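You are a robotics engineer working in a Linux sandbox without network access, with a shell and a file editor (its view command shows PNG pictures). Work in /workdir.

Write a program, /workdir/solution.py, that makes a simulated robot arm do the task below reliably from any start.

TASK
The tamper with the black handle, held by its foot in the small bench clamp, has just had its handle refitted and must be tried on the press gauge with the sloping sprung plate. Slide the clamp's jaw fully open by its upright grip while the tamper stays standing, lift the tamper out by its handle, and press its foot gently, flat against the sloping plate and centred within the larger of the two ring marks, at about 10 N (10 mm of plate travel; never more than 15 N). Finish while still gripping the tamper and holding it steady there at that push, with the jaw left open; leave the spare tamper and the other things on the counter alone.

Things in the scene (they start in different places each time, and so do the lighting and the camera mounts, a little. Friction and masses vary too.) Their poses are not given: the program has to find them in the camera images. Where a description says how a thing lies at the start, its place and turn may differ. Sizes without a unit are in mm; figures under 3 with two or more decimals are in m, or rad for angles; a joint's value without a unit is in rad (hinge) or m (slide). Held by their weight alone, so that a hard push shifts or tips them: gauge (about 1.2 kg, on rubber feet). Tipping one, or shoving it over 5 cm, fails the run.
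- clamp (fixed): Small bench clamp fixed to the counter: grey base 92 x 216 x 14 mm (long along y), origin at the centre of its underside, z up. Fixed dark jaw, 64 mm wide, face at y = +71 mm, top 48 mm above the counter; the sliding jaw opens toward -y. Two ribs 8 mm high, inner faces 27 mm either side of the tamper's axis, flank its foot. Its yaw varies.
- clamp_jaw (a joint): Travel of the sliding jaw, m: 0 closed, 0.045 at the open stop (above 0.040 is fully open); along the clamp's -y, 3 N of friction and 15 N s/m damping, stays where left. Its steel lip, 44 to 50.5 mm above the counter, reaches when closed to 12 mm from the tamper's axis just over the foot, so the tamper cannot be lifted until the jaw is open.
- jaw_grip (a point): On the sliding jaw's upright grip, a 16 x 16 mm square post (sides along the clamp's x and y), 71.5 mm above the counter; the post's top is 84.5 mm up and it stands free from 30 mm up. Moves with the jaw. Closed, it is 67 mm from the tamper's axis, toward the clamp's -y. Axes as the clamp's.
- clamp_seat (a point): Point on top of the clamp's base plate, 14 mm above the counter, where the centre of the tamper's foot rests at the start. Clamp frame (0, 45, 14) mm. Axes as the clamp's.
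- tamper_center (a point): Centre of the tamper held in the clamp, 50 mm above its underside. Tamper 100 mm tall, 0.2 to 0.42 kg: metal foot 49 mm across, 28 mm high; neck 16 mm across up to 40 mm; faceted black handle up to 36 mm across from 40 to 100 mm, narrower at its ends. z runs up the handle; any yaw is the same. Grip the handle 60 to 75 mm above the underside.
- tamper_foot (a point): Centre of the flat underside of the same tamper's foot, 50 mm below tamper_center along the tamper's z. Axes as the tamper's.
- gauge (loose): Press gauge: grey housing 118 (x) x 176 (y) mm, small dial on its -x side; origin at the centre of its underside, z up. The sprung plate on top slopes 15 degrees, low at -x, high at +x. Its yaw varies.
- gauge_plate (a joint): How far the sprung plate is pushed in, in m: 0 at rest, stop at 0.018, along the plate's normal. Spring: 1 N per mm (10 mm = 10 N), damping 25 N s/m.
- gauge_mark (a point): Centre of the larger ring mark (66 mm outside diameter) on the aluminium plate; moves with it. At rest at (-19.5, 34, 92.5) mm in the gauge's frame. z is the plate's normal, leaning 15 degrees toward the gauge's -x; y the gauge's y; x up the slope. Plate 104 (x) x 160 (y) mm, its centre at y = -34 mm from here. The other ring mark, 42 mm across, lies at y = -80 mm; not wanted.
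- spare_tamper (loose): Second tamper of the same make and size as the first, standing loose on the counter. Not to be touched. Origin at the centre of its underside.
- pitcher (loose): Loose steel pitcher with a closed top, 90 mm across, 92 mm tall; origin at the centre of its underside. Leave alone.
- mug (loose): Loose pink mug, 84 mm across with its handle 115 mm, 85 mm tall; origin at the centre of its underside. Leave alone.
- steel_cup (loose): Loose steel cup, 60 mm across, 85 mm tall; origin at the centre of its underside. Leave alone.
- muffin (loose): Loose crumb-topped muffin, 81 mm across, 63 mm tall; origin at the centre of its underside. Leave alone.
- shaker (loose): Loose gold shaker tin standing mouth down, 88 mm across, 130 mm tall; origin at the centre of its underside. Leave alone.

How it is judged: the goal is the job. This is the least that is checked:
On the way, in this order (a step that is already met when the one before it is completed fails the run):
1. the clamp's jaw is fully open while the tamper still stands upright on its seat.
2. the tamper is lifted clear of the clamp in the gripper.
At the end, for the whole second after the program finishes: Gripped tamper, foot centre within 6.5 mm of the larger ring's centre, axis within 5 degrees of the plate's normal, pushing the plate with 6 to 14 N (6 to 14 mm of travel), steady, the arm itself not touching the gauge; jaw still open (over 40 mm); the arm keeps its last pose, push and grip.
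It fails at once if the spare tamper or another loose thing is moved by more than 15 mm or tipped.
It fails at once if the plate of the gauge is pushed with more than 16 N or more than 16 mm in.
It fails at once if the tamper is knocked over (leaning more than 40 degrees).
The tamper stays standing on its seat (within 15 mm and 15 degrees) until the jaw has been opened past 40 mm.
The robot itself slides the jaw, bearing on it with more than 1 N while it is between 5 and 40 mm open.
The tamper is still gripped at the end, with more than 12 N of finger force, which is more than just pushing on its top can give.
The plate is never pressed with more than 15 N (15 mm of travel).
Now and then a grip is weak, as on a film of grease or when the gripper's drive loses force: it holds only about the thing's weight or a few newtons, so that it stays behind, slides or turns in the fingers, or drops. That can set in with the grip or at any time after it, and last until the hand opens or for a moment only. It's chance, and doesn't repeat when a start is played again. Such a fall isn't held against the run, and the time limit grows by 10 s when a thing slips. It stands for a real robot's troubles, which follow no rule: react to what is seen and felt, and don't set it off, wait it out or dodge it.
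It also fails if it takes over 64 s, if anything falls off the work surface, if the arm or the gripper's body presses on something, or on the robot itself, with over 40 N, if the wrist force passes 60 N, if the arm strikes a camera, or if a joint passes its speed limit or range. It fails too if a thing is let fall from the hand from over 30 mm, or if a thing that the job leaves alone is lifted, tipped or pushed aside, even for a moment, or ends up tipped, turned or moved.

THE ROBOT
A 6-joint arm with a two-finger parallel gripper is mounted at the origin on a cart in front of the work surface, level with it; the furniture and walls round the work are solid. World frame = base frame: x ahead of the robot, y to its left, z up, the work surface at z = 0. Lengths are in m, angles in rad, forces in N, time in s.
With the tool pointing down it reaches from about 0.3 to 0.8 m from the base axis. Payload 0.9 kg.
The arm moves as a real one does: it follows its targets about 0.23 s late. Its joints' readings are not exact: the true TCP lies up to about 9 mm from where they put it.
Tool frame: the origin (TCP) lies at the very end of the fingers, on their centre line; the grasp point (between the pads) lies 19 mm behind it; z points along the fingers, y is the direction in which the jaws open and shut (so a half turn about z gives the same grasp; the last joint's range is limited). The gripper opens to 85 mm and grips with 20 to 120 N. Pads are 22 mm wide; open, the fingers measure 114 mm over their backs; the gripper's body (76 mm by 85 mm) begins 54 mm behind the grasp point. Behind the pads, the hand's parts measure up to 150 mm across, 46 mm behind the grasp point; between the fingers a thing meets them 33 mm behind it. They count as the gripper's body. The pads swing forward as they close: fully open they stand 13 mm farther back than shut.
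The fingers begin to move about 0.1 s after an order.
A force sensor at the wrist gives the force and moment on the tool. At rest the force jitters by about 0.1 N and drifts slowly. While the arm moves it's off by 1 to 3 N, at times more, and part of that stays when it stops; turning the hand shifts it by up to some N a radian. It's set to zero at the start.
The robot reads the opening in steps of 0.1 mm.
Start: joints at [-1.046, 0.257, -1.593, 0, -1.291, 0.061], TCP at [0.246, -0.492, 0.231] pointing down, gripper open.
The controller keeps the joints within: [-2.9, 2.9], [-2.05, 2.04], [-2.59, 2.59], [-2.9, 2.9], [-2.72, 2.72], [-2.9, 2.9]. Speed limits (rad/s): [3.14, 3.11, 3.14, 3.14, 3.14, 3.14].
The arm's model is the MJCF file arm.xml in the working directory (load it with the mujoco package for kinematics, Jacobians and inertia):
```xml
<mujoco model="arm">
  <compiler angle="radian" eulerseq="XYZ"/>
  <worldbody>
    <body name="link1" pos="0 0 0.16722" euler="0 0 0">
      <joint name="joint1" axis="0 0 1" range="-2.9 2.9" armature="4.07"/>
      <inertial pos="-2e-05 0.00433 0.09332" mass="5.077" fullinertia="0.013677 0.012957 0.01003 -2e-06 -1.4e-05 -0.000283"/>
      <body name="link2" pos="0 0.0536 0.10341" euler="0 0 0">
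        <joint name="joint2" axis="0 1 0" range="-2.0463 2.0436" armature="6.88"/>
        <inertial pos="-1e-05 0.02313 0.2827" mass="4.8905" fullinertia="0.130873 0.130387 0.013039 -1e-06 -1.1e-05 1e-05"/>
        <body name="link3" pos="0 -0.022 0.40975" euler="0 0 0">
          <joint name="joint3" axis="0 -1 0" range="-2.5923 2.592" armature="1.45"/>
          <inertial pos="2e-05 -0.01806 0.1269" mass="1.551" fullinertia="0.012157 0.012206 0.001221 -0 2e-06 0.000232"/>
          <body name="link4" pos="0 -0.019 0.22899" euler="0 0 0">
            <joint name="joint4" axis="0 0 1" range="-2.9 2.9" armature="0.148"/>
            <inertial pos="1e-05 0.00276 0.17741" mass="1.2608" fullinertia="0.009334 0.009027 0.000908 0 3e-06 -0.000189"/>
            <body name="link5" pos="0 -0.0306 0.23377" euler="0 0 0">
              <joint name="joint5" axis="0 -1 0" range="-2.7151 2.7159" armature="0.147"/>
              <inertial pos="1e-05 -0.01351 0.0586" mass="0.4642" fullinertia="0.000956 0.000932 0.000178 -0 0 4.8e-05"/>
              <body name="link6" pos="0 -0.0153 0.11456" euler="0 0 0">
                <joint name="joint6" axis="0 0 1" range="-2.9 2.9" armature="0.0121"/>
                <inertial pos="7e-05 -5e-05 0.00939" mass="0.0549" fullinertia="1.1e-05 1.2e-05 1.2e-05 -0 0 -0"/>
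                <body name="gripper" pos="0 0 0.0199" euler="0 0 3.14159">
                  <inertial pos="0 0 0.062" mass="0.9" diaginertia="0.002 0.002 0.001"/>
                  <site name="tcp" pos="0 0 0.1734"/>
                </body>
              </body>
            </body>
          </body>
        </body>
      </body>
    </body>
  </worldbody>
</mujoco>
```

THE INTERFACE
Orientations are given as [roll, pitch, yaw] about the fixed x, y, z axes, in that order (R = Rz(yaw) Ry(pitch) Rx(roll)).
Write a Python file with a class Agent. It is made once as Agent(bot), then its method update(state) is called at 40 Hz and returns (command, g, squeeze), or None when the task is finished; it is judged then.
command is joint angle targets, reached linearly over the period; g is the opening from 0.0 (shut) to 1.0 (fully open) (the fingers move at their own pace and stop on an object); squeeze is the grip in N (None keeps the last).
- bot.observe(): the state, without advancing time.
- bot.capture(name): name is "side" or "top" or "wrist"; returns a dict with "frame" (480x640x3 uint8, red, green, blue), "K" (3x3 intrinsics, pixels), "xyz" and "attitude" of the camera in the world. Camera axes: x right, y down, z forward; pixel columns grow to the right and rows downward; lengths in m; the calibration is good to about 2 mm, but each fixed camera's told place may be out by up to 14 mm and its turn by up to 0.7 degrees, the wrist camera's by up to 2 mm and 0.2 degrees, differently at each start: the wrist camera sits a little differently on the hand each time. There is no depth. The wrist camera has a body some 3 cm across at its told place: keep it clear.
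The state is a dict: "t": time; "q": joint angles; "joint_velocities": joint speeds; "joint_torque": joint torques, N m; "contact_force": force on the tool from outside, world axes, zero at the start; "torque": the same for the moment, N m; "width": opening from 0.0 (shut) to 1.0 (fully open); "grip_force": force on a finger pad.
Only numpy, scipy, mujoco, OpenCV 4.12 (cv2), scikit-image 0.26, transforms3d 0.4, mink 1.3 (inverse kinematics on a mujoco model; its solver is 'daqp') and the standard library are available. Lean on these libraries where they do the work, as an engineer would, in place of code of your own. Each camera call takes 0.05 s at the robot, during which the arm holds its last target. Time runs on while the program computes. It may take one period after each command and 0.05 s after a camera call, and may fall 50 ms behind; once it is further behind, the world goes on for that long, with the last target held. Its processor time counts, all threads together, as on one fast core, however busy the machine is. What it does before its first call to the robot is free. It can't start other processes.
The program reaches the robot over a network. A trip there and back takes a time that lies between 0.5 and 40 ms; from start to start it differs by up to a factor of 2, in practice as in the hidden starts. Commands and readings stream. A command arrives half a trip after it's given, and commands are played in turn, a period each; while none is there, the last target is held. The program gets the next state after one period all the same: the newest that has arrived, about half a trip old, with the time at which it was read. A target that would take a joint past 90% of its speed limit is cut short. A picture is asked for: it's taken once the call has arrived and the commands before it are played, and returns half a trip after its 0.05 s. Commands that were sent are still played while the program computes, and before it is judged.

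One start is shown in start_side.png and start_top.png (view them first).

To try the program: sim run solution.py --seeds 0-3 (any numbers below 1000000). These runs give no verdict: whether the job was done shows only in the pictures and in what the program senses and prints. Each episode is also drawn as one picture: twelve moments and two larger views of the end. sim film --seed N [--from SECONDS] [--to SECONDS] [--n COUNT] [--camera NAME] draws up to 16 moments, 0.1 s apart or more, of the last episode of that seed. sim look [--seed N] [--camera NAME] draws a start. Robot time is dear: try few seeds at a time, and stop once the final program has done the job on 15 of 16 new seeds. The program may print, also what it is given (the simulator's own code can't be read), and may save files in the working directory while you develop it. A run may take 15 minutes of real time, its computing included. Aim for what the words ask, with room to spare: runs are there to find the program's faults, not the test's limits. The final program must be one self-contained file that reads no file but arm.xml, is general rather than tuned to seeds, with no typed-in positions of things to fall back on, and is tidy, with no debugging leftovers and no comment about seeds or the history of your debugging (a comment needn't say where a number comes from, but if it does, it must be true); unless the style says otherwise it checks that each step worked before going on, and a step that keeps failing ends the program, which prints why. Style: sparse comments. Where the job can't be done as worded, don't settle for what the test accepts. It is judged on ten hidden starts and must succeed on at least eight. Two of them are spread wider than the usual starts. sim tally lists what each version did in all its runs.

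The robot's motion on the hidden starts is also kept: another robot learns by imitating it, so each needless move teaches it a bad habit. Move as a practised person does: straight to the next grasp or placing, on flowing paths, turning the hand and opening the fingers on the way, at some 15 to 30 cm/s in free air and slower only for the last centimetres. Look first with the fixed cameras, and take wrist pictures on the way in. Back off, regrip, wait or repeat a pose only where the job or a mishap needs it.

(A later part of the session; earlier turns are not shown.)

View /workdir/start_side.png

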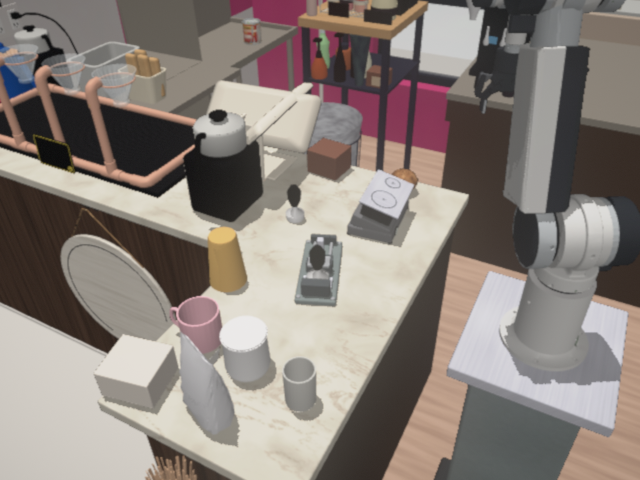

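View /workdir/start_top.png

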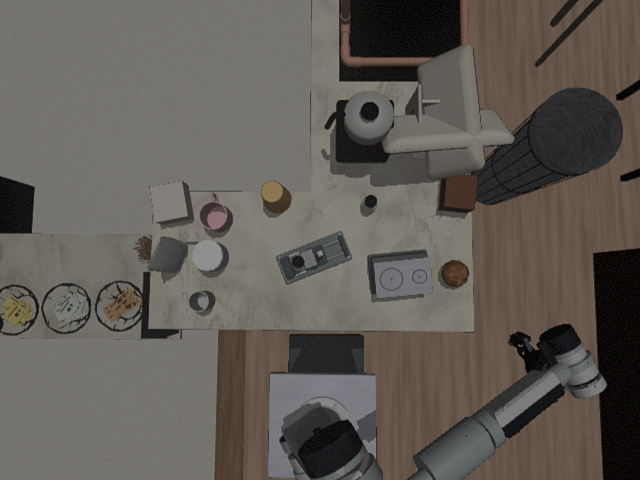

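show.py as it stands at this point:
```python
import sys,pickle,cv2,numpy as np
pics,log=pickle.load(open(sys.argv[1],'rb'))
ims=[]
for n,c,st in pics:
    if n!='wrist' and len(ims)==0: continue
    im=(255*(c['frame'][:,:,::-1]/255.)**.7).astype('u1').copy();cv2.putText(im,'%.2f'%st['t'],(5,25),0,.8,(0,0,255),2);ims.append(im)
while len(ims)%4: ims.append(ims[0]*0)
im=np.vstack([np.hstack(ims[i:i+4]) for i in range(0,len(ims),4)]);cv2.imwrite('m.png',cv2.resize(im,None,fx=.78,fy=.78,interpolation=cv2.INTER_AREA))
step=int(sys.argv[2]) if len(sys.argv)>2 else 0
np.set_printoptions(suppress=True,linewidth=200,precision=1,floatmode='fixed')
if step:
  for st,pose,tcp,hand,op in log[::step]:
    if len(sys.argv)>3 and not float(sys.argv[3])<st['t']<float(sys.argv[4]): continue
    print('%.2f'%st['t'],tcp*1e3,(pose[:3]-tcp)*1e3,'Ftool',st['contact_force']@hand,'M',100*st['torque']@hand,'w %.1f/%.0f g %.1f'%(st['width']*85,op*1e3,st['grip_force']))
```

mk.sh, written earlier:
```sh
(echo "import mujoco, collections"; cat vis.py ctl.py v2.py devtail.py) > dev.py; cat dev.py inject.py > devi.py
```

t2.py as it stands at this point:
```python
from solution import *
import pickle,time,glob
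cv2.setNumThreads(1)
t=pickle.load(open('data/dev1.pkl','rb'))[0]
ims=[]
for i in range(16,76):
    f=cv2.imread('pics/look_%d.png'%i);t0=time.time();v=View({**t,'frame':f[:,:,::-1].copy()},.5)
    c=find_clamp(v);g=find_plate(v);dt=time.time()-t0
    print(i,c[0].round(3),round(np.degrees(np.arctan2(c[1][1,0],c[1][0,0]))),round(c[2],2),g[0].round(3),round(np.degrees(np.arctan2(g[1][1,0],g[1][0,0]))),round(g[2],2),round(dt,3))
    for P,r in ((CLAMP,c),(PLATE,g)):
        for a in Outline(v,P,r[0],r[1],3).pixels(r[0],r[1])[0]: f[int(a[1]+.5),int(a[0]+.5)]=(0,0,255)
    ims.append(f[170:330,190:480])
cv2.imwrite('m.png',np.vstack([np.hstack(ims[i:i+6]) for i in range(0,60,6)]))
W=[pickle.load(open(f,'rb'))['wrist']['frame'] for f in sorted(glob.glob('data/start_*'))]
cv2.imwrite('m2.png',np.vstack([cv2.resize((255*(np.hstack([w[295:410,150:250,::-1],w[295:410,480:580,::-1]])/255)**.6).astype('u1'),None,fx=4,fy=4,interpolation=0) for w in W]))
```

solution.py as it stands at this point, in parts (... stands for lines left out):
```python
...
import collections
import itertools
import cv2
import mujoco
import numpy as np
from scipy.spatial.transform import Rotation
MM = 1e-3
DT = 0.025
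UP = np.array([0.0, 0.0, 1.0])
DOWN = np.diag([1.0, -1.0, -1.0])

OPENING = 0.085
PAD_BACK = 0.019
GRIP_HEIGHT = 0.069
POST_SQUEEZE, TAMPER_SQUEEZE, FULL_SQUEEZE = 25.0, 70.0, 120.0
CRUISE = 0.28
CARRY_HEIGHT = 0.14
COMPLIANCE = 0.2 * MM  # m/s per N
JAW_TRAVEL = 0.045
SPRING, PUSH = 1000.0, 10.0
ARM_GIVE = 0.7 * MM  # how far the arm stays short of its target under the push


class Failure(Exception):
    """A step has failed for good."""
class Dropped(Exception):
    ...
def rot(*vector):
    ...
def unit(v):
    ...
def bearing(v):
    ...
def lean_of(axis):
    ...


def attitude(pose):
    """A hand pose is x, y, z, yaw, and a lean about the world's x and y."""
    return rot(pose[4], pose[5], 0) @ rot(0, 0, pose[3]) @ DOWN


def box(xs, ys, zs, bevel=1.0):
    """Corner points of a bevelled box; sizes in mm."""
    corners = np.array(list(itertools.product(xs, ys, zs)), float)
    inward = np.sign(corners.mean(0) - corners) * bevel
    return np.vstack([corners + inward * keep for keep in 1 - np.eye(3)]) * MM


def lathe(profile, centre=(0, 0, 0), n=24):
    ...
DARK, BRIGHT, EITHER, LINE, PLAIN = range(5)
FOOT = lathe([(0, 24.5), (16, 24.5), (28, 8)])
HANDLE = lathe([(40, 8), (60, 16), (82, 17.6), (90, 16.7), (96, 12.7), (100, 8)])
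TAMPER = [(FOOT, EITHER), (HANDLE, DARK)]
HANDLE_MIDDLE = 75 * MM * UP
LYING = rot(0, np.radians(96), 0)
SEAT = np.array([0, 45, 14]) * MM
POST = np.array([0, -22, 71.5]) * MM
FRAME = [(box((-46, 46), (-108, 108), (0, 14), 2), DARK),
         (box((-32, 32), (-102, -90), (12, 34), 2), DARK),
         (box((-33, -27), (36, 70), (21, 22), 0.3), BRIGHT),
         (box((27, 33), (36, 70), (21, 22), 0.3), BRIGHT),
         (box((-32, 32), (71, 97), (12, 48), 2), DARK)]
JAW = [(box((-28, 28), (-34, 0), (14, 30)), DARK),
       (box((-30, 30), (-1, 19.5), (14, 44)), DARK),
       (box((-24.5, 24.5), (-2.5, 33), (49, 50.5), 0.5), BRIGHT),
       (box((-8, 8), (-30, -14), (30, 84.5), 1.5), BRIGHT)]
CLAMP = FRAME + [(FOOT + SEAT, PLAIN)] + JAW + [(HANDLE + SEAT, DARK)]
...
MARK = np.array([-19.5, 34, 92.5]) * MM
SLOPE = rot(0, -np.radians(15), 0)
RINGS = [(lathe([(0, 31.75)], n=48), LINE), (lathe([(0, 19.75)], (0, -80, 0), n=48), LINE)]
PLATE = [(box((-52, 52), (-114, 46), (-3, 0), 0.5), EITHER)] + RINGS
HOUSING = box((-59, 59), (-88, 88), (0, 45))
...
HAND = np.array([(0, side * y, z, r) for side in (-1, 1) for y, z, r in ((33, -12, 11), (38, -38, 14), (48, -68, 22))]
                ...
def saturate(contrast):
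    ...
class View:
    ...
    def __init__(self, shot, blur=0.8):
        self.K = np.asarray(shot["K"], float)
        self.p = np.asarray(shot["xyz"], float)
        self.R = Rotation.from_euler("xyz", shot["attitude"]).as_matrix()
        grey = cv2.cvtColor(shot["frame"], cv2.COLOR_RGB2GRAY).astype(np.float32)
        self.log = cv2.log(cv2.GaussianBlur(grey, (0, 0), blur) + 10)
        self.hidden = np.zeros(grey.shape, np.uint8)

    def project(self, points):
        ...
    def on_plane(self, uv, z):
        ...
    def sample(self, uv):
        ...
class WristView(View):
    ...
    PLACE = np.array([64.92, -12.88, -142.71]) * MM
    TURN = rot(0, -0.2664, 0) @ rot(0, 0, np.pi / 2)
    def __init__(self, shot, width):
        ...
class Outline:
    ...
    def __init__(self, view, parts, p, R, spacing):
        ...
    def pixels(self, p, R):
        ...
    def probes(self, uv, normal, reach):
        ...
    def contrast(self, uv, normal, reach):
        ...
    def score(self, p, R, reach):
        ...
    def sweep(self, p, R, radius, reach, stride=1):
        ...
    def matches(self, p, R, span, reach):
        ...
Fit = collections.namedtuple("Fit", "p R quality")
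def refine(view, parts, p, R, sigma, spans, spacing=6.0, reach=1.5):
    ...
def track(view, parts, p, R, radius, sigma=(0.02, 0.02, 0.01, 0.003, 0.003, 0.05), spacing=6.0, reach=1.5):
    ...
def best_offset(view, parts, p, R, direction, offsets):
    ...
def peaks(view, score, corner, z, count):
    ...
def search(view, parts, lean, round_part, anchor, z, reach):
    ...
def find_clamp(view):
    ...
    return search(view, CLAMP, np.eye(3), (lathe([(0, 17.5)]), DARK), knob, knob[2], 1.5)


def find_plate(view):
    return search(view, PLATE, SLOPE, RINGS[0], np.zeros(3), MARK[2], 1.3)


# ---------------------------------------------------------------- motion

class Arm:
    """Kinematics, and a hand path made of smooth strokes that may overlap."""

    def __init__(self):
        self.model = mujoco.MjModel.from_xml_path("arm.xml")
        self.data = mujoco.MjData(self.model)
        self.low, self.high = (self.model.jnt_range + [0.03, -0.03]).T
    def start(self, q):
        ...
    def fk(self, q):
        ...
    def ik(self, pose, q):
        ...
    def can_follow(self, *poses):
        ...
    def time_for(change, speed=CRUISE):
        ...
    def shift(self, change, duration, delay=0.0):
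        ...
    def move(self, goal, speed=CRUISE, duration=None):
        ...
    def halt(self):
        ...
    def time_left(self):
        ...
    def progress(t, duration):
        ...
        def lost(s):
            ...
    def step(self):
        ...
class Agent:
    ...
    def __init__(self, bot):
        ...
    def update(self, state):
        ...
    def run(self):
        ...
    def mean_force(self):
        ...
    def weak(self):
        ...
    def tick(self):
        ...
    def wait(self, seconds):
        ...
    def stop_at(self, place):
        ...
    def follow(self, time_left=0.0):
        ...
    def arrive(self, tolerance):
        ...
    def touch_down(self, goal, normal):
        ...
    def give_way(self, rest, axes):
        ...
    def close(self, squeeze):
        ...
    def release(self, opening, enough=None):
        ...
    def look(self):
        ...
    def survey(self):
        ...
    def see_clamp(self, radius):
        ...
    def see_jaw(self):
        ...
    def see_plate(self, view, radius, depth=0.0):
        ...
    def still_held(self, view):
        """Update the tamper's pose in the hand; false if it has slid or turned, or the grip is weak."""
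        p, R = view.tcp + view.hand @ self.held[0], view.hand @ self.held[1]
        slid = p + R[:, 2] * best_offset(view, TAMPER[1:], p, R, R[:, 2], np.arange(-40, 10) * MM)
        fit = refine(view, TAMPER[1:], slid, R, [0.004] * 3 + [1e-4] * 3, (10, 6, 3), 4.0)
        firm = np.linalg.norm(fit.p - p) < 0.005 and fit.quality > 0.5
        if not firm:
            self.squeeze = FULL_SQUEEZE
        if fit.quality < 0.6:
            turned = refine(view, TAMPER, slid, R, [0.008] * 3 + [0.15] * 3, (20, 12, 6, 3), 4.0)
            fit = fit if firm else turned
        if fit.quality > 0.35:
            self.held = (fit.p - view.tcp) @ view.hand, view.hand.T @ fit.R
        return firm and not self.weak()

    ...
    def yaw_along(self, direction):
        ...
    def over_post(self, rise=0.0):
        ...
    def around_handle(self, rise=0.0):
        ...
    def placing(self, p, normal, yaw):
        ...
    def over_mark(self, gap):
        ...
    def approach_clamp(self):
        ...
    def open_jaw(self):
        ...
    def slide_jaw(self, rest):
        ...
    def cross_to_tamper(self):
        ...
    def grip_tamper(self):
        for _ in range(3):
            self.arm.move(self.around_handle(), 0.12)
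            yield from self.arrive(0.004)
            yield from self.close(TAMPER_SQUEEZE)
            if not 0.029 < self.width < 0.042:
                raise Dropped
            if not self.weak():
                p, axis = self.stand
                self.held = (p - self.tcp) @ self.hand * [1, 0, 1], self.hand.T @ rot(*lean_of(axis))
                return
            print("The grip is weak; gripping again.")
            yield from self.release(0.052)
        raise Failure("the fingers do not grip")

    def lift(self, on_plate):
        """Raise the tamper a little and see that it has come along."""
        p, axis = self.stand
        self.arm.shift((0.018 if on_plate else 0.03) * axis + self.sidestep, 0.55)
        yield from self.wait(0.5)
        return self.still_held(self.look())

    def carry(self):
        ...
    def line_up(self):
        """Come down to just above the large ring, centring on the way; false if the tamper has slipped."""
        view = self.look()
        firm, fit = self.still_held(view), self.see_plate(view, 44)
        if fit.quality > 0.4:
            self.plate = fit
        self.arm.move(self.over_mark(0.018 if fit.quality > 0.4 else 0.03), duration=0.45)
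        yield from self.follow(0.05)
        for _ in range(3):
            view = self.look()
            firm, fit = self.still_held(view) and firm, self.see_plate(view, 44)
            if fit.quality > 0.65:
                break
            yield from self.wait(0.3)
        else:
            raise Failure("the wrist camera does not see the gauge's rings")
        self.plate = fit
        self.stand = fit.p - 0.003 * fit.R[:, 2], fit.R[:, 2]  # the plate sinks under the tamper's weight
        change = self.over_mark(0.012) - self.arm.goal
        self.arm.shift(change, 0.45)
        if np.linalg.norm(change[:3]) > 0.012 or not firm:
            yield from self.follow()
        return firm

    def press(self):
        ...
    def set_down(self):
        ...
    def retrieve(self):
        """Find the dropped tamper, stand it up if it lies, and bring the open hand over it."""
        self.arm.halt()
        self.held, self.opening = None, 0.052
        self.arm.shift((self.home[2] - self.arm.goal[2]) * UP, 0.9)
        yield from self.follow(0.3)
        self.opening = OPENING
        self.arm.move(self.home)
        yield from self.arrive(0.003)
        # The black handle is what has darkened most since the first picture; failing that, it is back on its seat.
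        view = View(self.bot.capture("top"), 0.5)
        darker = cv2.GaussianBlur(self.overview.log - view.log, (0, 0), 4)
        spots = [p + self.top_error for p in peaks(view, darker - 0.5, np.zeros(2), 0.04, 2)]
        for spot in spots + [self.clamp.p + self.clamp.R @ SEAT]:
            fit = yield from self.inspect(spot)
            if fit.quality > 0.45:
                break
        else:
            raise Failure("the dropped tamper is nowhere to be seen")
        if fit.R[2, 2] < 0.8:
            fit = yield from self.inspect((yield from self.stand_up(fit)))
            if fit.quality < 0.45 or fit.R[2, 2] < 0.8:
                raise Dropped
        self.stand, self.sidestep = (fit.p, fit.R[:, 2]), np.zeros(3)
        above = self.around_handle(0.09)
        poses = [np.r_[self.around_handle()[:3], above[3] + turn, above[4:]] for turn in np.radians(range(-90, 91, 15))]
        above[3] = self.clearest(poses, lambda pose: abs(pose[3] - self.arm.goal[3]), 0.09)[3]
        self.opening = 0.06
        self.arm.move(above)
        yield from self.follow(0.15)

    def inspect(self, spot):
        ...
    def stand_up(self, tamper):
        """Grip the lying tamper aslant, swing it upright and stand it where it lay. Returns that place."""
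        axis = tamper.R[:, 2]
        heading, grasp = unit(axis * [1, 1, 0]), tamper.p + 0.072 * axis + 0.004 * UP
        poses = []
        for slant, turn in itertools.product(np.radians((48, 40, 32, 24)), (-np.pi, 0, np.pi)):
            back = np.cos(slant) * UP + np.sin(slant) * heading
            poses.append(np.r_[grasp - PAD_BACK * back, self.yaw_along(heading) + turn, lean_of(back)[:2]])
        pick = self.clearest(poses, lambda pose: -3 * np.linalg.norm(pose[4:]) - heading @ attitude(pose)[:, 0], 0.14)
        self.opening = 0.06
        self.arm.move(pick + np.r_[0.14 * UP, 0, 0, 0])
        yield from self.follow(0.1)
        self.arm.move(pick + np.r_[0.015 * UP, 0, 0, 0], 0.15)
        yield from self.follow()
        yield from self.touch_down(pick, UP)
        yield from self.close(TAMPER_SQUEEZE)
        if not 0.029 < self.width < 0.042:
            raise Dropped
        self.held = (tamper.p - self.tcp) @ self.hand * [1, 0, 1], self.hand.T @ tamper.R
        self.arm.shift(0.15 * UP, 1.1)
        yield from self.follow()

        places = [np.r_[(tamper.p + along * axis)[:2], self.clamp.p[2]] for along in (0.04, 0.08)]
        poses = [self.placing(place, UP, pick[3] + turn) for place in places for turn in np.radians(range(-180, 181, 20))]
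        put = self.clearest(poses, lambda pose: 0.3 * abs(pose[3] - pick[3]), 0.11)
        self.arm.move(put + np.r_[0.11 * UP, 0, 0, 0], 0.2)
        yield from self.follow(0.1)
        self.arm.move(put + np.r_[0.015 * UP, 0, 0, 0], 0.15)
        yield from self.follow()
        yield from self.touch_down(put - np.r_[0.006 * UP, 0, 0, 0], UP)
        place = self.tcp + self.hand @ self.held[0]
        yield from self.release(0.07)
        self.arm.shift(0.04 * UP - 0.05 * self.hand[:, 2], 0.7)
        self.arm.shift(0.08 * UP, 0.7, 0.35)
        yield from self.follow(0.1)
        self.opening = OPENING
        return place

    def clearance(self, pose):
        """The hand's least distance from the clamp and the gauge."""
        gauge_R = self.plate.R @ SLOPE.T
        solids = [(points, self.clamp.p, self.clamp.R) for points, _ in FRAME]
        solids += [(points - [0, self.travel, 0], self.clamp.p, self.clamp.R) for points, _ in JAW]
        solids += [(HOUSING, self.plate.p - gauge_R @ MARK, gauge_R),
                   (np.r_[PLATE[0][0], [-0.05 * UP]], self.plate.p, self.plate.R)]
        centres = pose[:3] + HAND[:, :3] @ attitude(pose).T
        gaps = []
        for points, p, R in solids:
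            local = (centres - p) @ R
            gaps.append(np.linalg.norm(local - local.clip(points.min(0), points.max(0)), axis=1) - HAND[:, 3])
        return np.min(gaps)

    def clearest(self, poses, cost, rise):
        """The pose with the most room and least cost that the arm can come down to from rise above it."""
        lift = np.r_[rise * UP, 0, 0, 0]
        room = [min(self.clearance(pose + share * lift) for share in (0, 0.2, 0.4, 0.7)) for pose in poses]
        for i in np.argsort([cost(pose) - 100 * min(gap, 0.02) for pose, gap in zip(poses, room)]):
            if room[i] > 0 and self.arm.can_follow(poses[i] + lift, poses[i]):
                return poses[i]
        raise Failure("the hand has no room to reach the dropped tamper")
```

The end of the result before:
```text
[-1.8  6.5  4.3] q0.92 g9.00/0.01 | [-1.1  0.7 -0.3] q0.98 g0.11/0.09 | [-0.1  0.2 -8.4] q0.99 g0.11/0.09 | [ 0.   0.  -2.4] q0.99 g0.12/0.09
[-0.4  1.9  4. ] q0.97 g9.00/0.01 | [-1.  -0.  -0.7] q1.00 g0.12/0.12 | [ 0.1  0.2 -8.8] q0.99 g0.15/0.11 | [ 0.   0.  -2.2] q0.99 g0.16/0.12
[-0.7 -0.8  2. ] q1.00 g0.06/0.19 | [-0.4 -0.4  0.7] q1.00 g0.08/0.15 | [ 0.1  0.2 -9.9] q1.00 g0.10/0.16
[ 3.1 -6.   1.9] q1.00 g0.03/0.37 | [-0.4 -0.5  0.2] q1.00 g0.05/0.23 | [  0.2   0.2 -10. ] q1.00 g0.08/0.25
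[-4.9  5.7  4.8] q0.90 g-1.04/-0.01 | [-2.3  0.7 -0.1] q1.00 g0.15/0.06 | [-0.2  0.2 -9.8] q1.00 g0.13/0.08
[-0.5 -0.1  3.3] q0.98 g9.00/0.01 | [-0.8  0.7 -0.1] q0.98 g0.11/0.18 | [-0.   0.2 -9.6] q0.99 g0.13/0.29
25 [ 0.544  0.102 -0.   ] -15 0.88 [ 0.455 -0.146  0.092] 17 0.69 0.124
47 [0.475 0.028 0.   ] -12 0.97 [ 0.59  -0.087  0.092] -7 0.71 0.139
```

```bash
cd /workdir; sed -i 's/31.75/31.8/; s/19.75/19.8/' solution.py; sh mk.sh; sim run devi.py --seeds 3,5,6,7
```

```text
seed 3: ran (36.52 s)
  peaks (forces smoothed over 0.04 s; joint_speed as a share of its limit): {'wrist_N': 30.66, 'joint_speed': 0.35}
  printed:
    /workdir/data/run_1799218899334434125.pkl
    FAULT ['carry', 1.05, 0.4, 'drive', 4]
    5.53 jaw 45.5 [ 566.  -113.3    3.9] 0.74
    7.72 held True [-0.5  0.9 51.9] [ 0. -0.]
    8.77 fault on
    9.19 fault off
    The tamper is out of the fingers; looking for it.
    16.15 inspect [381.4  15.2  43.7] [452.   20.1  29.6] [-99.3  -8.1  -8.8] 0.59
    16.15 clearest [388.3  15.    9.9] [  4.6   1.9 -23.9] 59.41
    21.23 clearest [364.8  24.9  68.8] [-55.4  58.4  40.3] 32.92
    28.38 inspect [372.4  13.6   2.5] [373.9  18.3   4.7] [ -0.1  -0.7 100. ] 0.72
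    28.38 clearest [373.9  17.9  54.7] [-63.4   0.4  -0.1] 31.18
    31.07 held True [-1.5  0.9 53.9] [ 0.  -0.1]
    32.52 held True [-1.6  0.9 54.2] [ 0.  -0.1]
    32.52 plate [-0.9  0.   3.6] 0.99
    33.00 held True [-1.4  1.  53.7] [ 0.  -0.1]
    33.00 plate [-0.1  0.4 -0.4] 0.98
    34.81 held True [-1.7  1.  54.3] [ 0.  -0.1]
    34.81 plate [-0.   0.2 -9.7] 0.99
    Holding 9.8 N, 0.7 mm off centre.
seed 5: ran (16.98 s, 0.09 s of it while the program computed)
  peaks (forces smoothed over 0.04 s; joint_speed as a share of its limit): {'wrist_N': 21.55, 'joint_speed': 0.31}
  printed:
    /workdir/data/run_1799218899231850714.pkl
    FAULT ['carry', 0.9, 0.4, 'drive', 4]
    5.79 jaw 45.5 [523.   97.    1.9] 0.87
    7.96 held True [-0.2  1.2 52.2] [-0. -0.]
    8.88 fault on
    9.30 fault off
    The tamper is out of the fingers; looking for it.
    15.52 inspect [367.5  91.6  42.2] [435.2  82.   29.5] [-99.   11.3  -8.8] 0.65
    Stopped: the hand has no room to reach the dropped tamper
seed 6: ran (17.75 s)
  peaks (forces smoothed over 0.04 s; joint_speed as a share of its limit): {'wrist_N': 17.13, 'joint_speed': 0.26}
  printed:
    /workdir/data/run_1799218899284642338.pkl
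    FAULT ['press', 0.9, None, 'drive', 1.5]
    5.80 jaw 45.0 [587.8  -9.1   4.2] 0.8
    7.97 held True [-0.5  1.4 52. ] [ 0.  -0.1]
    9.87 held True [-0.4  1.5 51.7] [ 0.  -0.1]
    9.87 plate [-0.5 -1.2  2. ] 1.0
    10.33 held True [-0.4  1.4 51.6] [ 0.  -0.1]
    10.33 plate [-0.2 -0.2  0.5] 1.0
    11.25 fault on
    The tamper is slipping; setting it down to grip it again.
    12.30 fault off
    13.70 held True [-1.   1.6 55.6] [-0.  -0.1]
    13.70 held True [-1.1  1.6 56. ] [-0.  -0.1]
    13.70 plate [-0.   0.1 -0.1] 1.0
    14.24 held True [-1.   1.6 55.8] [-0.  -0.1]
    14.24 plate [ 0. -0.  0.] 1.0
    16.06 held True [-0.9  1.6 55.6] [-0.  -0.1]
    16.06 plate [ 0.1  0.1 -9.8] 0.99
    Holding 10.1 N, 0.6 mm off centre.
seed 7: stopped at 19.88 s: the force at the wrist passed 60 N (19.88 s)
  peaks (forces smoothed over 0.04 s; joint_speed as a share of its limit): {'wrist_N': 62.59, 'joint_speed': 0.33}
  printed:
    /workdir/data/run_1799218898826749528.pkl
    FAULT ['carry', 1.3, 0.4, 'drive', 4]
    6.00 jaw 45.5 [554.  105.3   3.5] 0.78
    8.17 held True [-0.7  0.3 51.9] [ 0. -0.]
    9.48 fault on
    9.91 fault off
    9.96 held False [-0.7  0.3 51.9] [ 0. -0.]
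    9.96 plate [ 1.  -1.6  3.4] 1.0
    The tamper is out of the fingers; looking for it.
    16.55 inspect [646.6  24.7  43.6] [614.5 -38.2  31.4] [48.9 86.6 -9.8] 0.65
    16.55 clearest [642.8  11.9  15.6] [ 60.5 -41.8  23.6] 7.5
seed 3 drawn, picture: /workdir/pics/film_28_3.png
seed 5 drawn, picture: /workdir/pics/film_28_5.png
seed 6 drawn, picture: /workdir/pics/film_28_6.png
seed 7 drawn, picture: /workdir/pics/film_28_7.png
4 run
```

```bash
cd /workdir; python show.py data/run_1799218898826749528.pkl; sim film --seed 7 --from 16.5 --to 19.8 --n 8
```

View /workdir/pics/film_28_3.png

View /workdir/pics/film_28_7.png

```text
picture: /workdir/pics/part_0_7.png
Traceback (most recent call last):
  File "/workdir/show.py", line 2, in <module>
    pics,log=pickle.load(open(sys.argv[1],'rb'))
                         ~~~~^^^^^^^^^^^^^^^^^^
FileNotFoundError: [Errno 2] No such file or directory: 'data/run_1799218898826749528.pkl'
```

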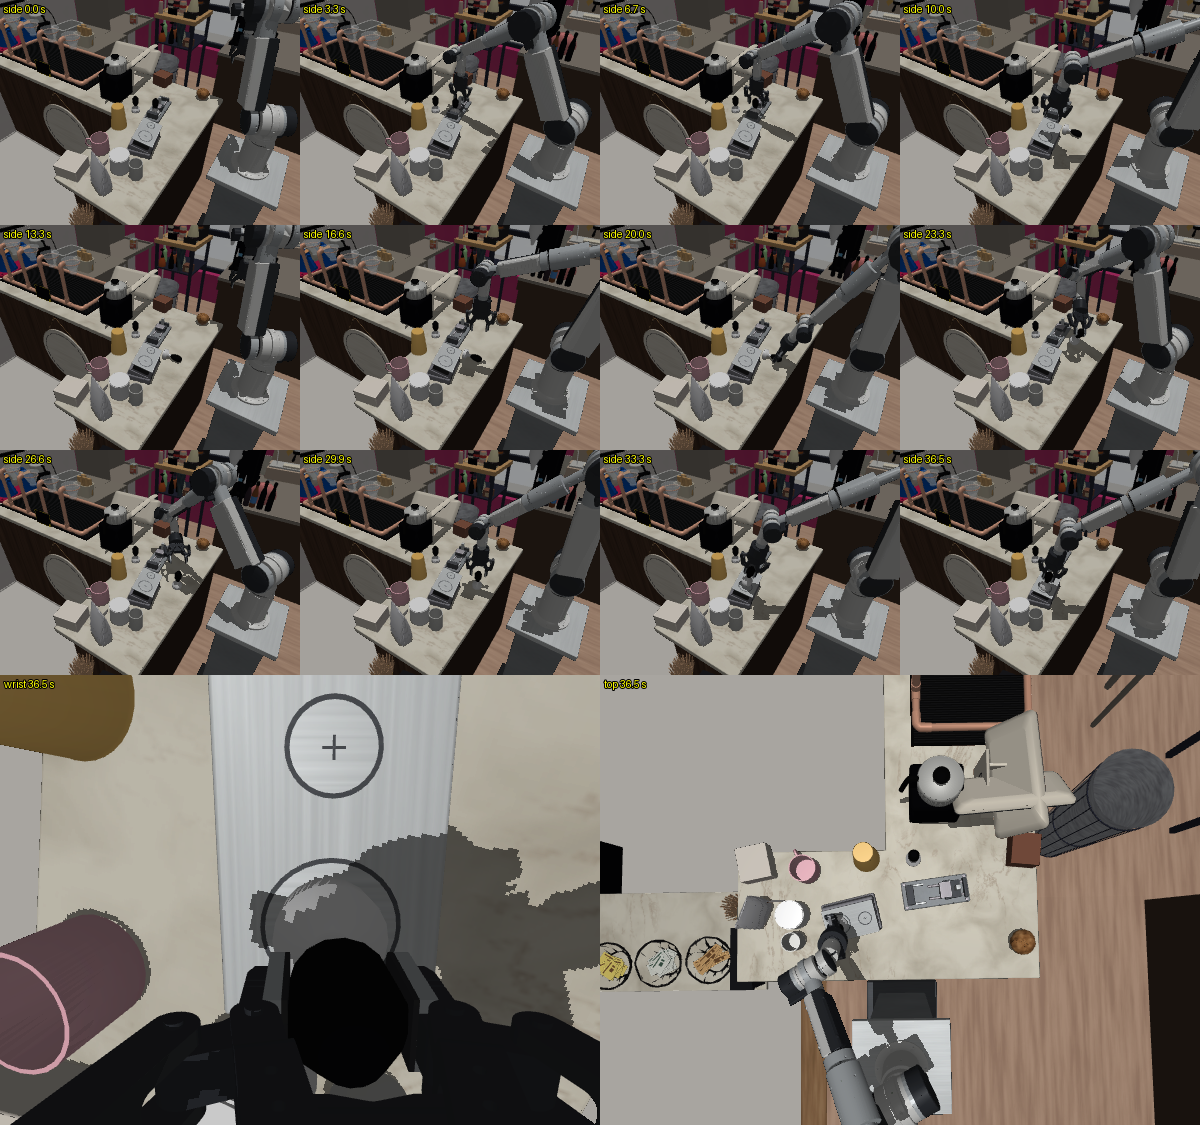

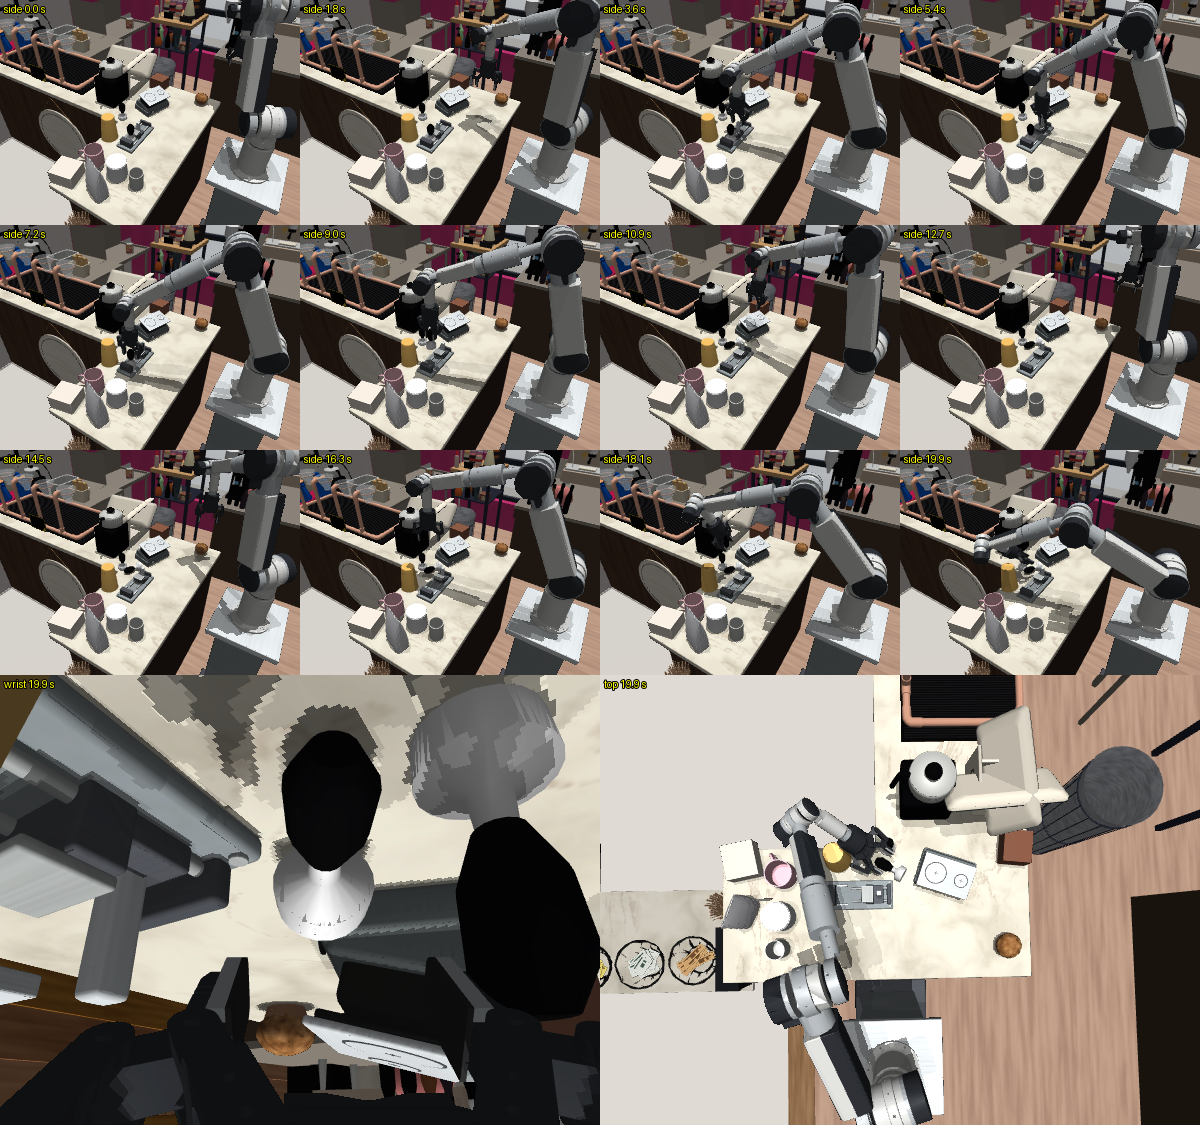

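```bash
cd /workdir; python - <<'E'
s=open('solution.py').read()
def rep(a,b):
    global s
    assert s.count(a)==1,a
    s=s.replace(a,b)
rep("CARRY_HEIGHT = 0.14\n","CARRY_HEIGHT = 0.14\nCLUTTER_HEIGHT = 0.13\n")
rep("""        grey = cv2.cvtColor(shot["frame"], cv2""","""        self.frame = shot["frame"]
        grey = cv2.cvtColor(self.frame, cv2""")
rep("""

# ---------------------------------------------------------------- motion""","""

def find_clutter(view):
    \"\"\"Points on the black or coloured things within reach, seen from above.\"\"\"
    _, colour, value = cv2.split(cv2.cvtColor(cv2.blur(view.frame, (3, 3)), cv2.COLOR_RGB2HSV))
    marked = ((colour > 75) & (value > 40)) | (value < 0.42 * np.median(value))
    _, labels, stats, _ = cv2.connectedComponentsWithStats(marked.astype(np.uint8))
    area = stats[labels, cv2.CC_STAT_AREA]
    rows, cols = np.nonzero((marked & (area > 40) & (area < 6000))[::3, ::3])
    points = [view.on_plane((3 * u, 3 * v), 0.08) for u, v in zip(cols, rows)]
    return np.array([p for p in points if p[0] > 0.2 and np.hypot(*p[:2]) > 0.38]).reshape(-1, 3)


# ---------------------------------------------------------------- motion""")
rep("""        firm = np.linalg.norm(fit.p - p) < 0.005 and fit.quality > 0.5
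""","""        drift = (fit.p - view.tcp) @ view.hand - self.gripped
        firm = np.hypot(drift[0], drift[2]) < 0.005 and fit.quality > 0.42
""")
rep("""self.hand.T @ rot(*lean_of(axis))
""","""self.hand.T @ rot(*lean_of(axis))
                self.gripped = self.held[0]
""")
rep("""        return self.still_held(self.look())
""","""        firm = self.still_held(self.look())
        self.gripped = self.held[0]
        return firm
""")
rep("fit.p - 0.003 * fit.R[:, 2], fit.R[:, 2]  # the plate sinks under the tamper's weight","fit.p - 0.005 * fit.R[:, 2], fit.R[:, 2]  # the plate sinks under a tamper being regripped")
rep("(48, 40, 32, 24)","(48, 40, 32, 24, 16, 8)")
rep("""        self.arm.move(pick + np.r_[0.015 * UP, 0, 0, 0], 0.15)""","""        self.arm.move(pick + np.r_[0.02 * UP, 0, 0, 0], 0.1)""")
rep("""        self.arm.move(put + np.r_[0.015 * UP, 0, 0, 0], 0.15)""","""        self.arm.move(put + np.r_[0.02 * UP, 0, 0, 0], 0.1)""")
import re
s=re.sub(r"(pick|put) \+ np\.r_\[([\d.]+) \* UP, 0, 0, 0\]",r"raised(\1, \2)",s)
rep("put - np.r_[0.006 * UP, 0, 0, 0]","raised(put, -0.006)")
rep("""def box(xs""","""def raised(pose, height):
    return pose + np.r_[height * UP, 0, 0, 0]


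def box(xs""")
rep("""        lift = np.r_[rise * UP, 0, 0, 0]
""","")
rep("pose + share * lift","raised(pose, share * rise)");rep("poses[i] + lift","raised(poses[i], rise)")
rep("The hand's least distance from the clamp and the gauge.","The hand's least distance from the clamp, the gauge and the clutter.")
rep("""        gaps = []
""","""        aside = np.linalg.norm(centres[:, None, :2] - self.clutter[:, :2], axis=2).min(1, initial=1.0)
        gaps = [np.hypot(aside, np.maximum(centres[:, 2] - CLUTTER_HEIGHT, 0)) - HAND[:, 3] - 0.005]
""")
rep("""        for spot in spots + [""","""        clutter = find_clutter(self.overview) + self.top_error
        on_clamp = np.all(np.abs((clutter - self.clamp.p) @ self.clamp.R)[:, :2] < (0.065, 0.13), axis=1)
        on_gauge = np.all(np.abs((clutter - self.plate.p) @ self.plate.R - [0.015, -0.034, 0])[:, :2] < (0.08, 0.11), axis=1)
        self.clutter = clutter[~on_clamp & ~on_gauge]
        for spot in spots + [""")
open('solution.py','w').write(s)
E
cat > t3.py <<'E'
from solution import *
import pickle,time
t=pickle.load(open('data/dev1.pkl','rb'))[0]
ims=[]
for i in list(range(16,28))+[35,38,40,45]:
    f=cv2.imread('pics/look_%d.png'%i);v=View({**t,'frame':f[:,:,::-1].copy()},.5);t0=time.time();c=find_clutter(v);print(len(c),round(time.time()-t0,3),end='; ')
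    for a in v.project(c): f[int(a[1]+.5),int(a[0]+.5)]=(0,255,0)
    ims.append(f[60:370,120:540])
cv2.imwrite('m.png',np.vstack([np.hstack(ims[i:i+4]) for i in range(0,16,4)]))
E
python t3.py
```

View /workdir/m.png

```text
630 0.029; 2579 0.054; 1698 0.032; 1103 0.024; 1173 0.026; 981 0.022; 949 0.023; 1139 0.025; 1203 0.025; 2160 0.033; 1165 0.023; 1184 0.025; 1295 0.026; 648 0.012; 1284 0.023; 1111 0.024;
```

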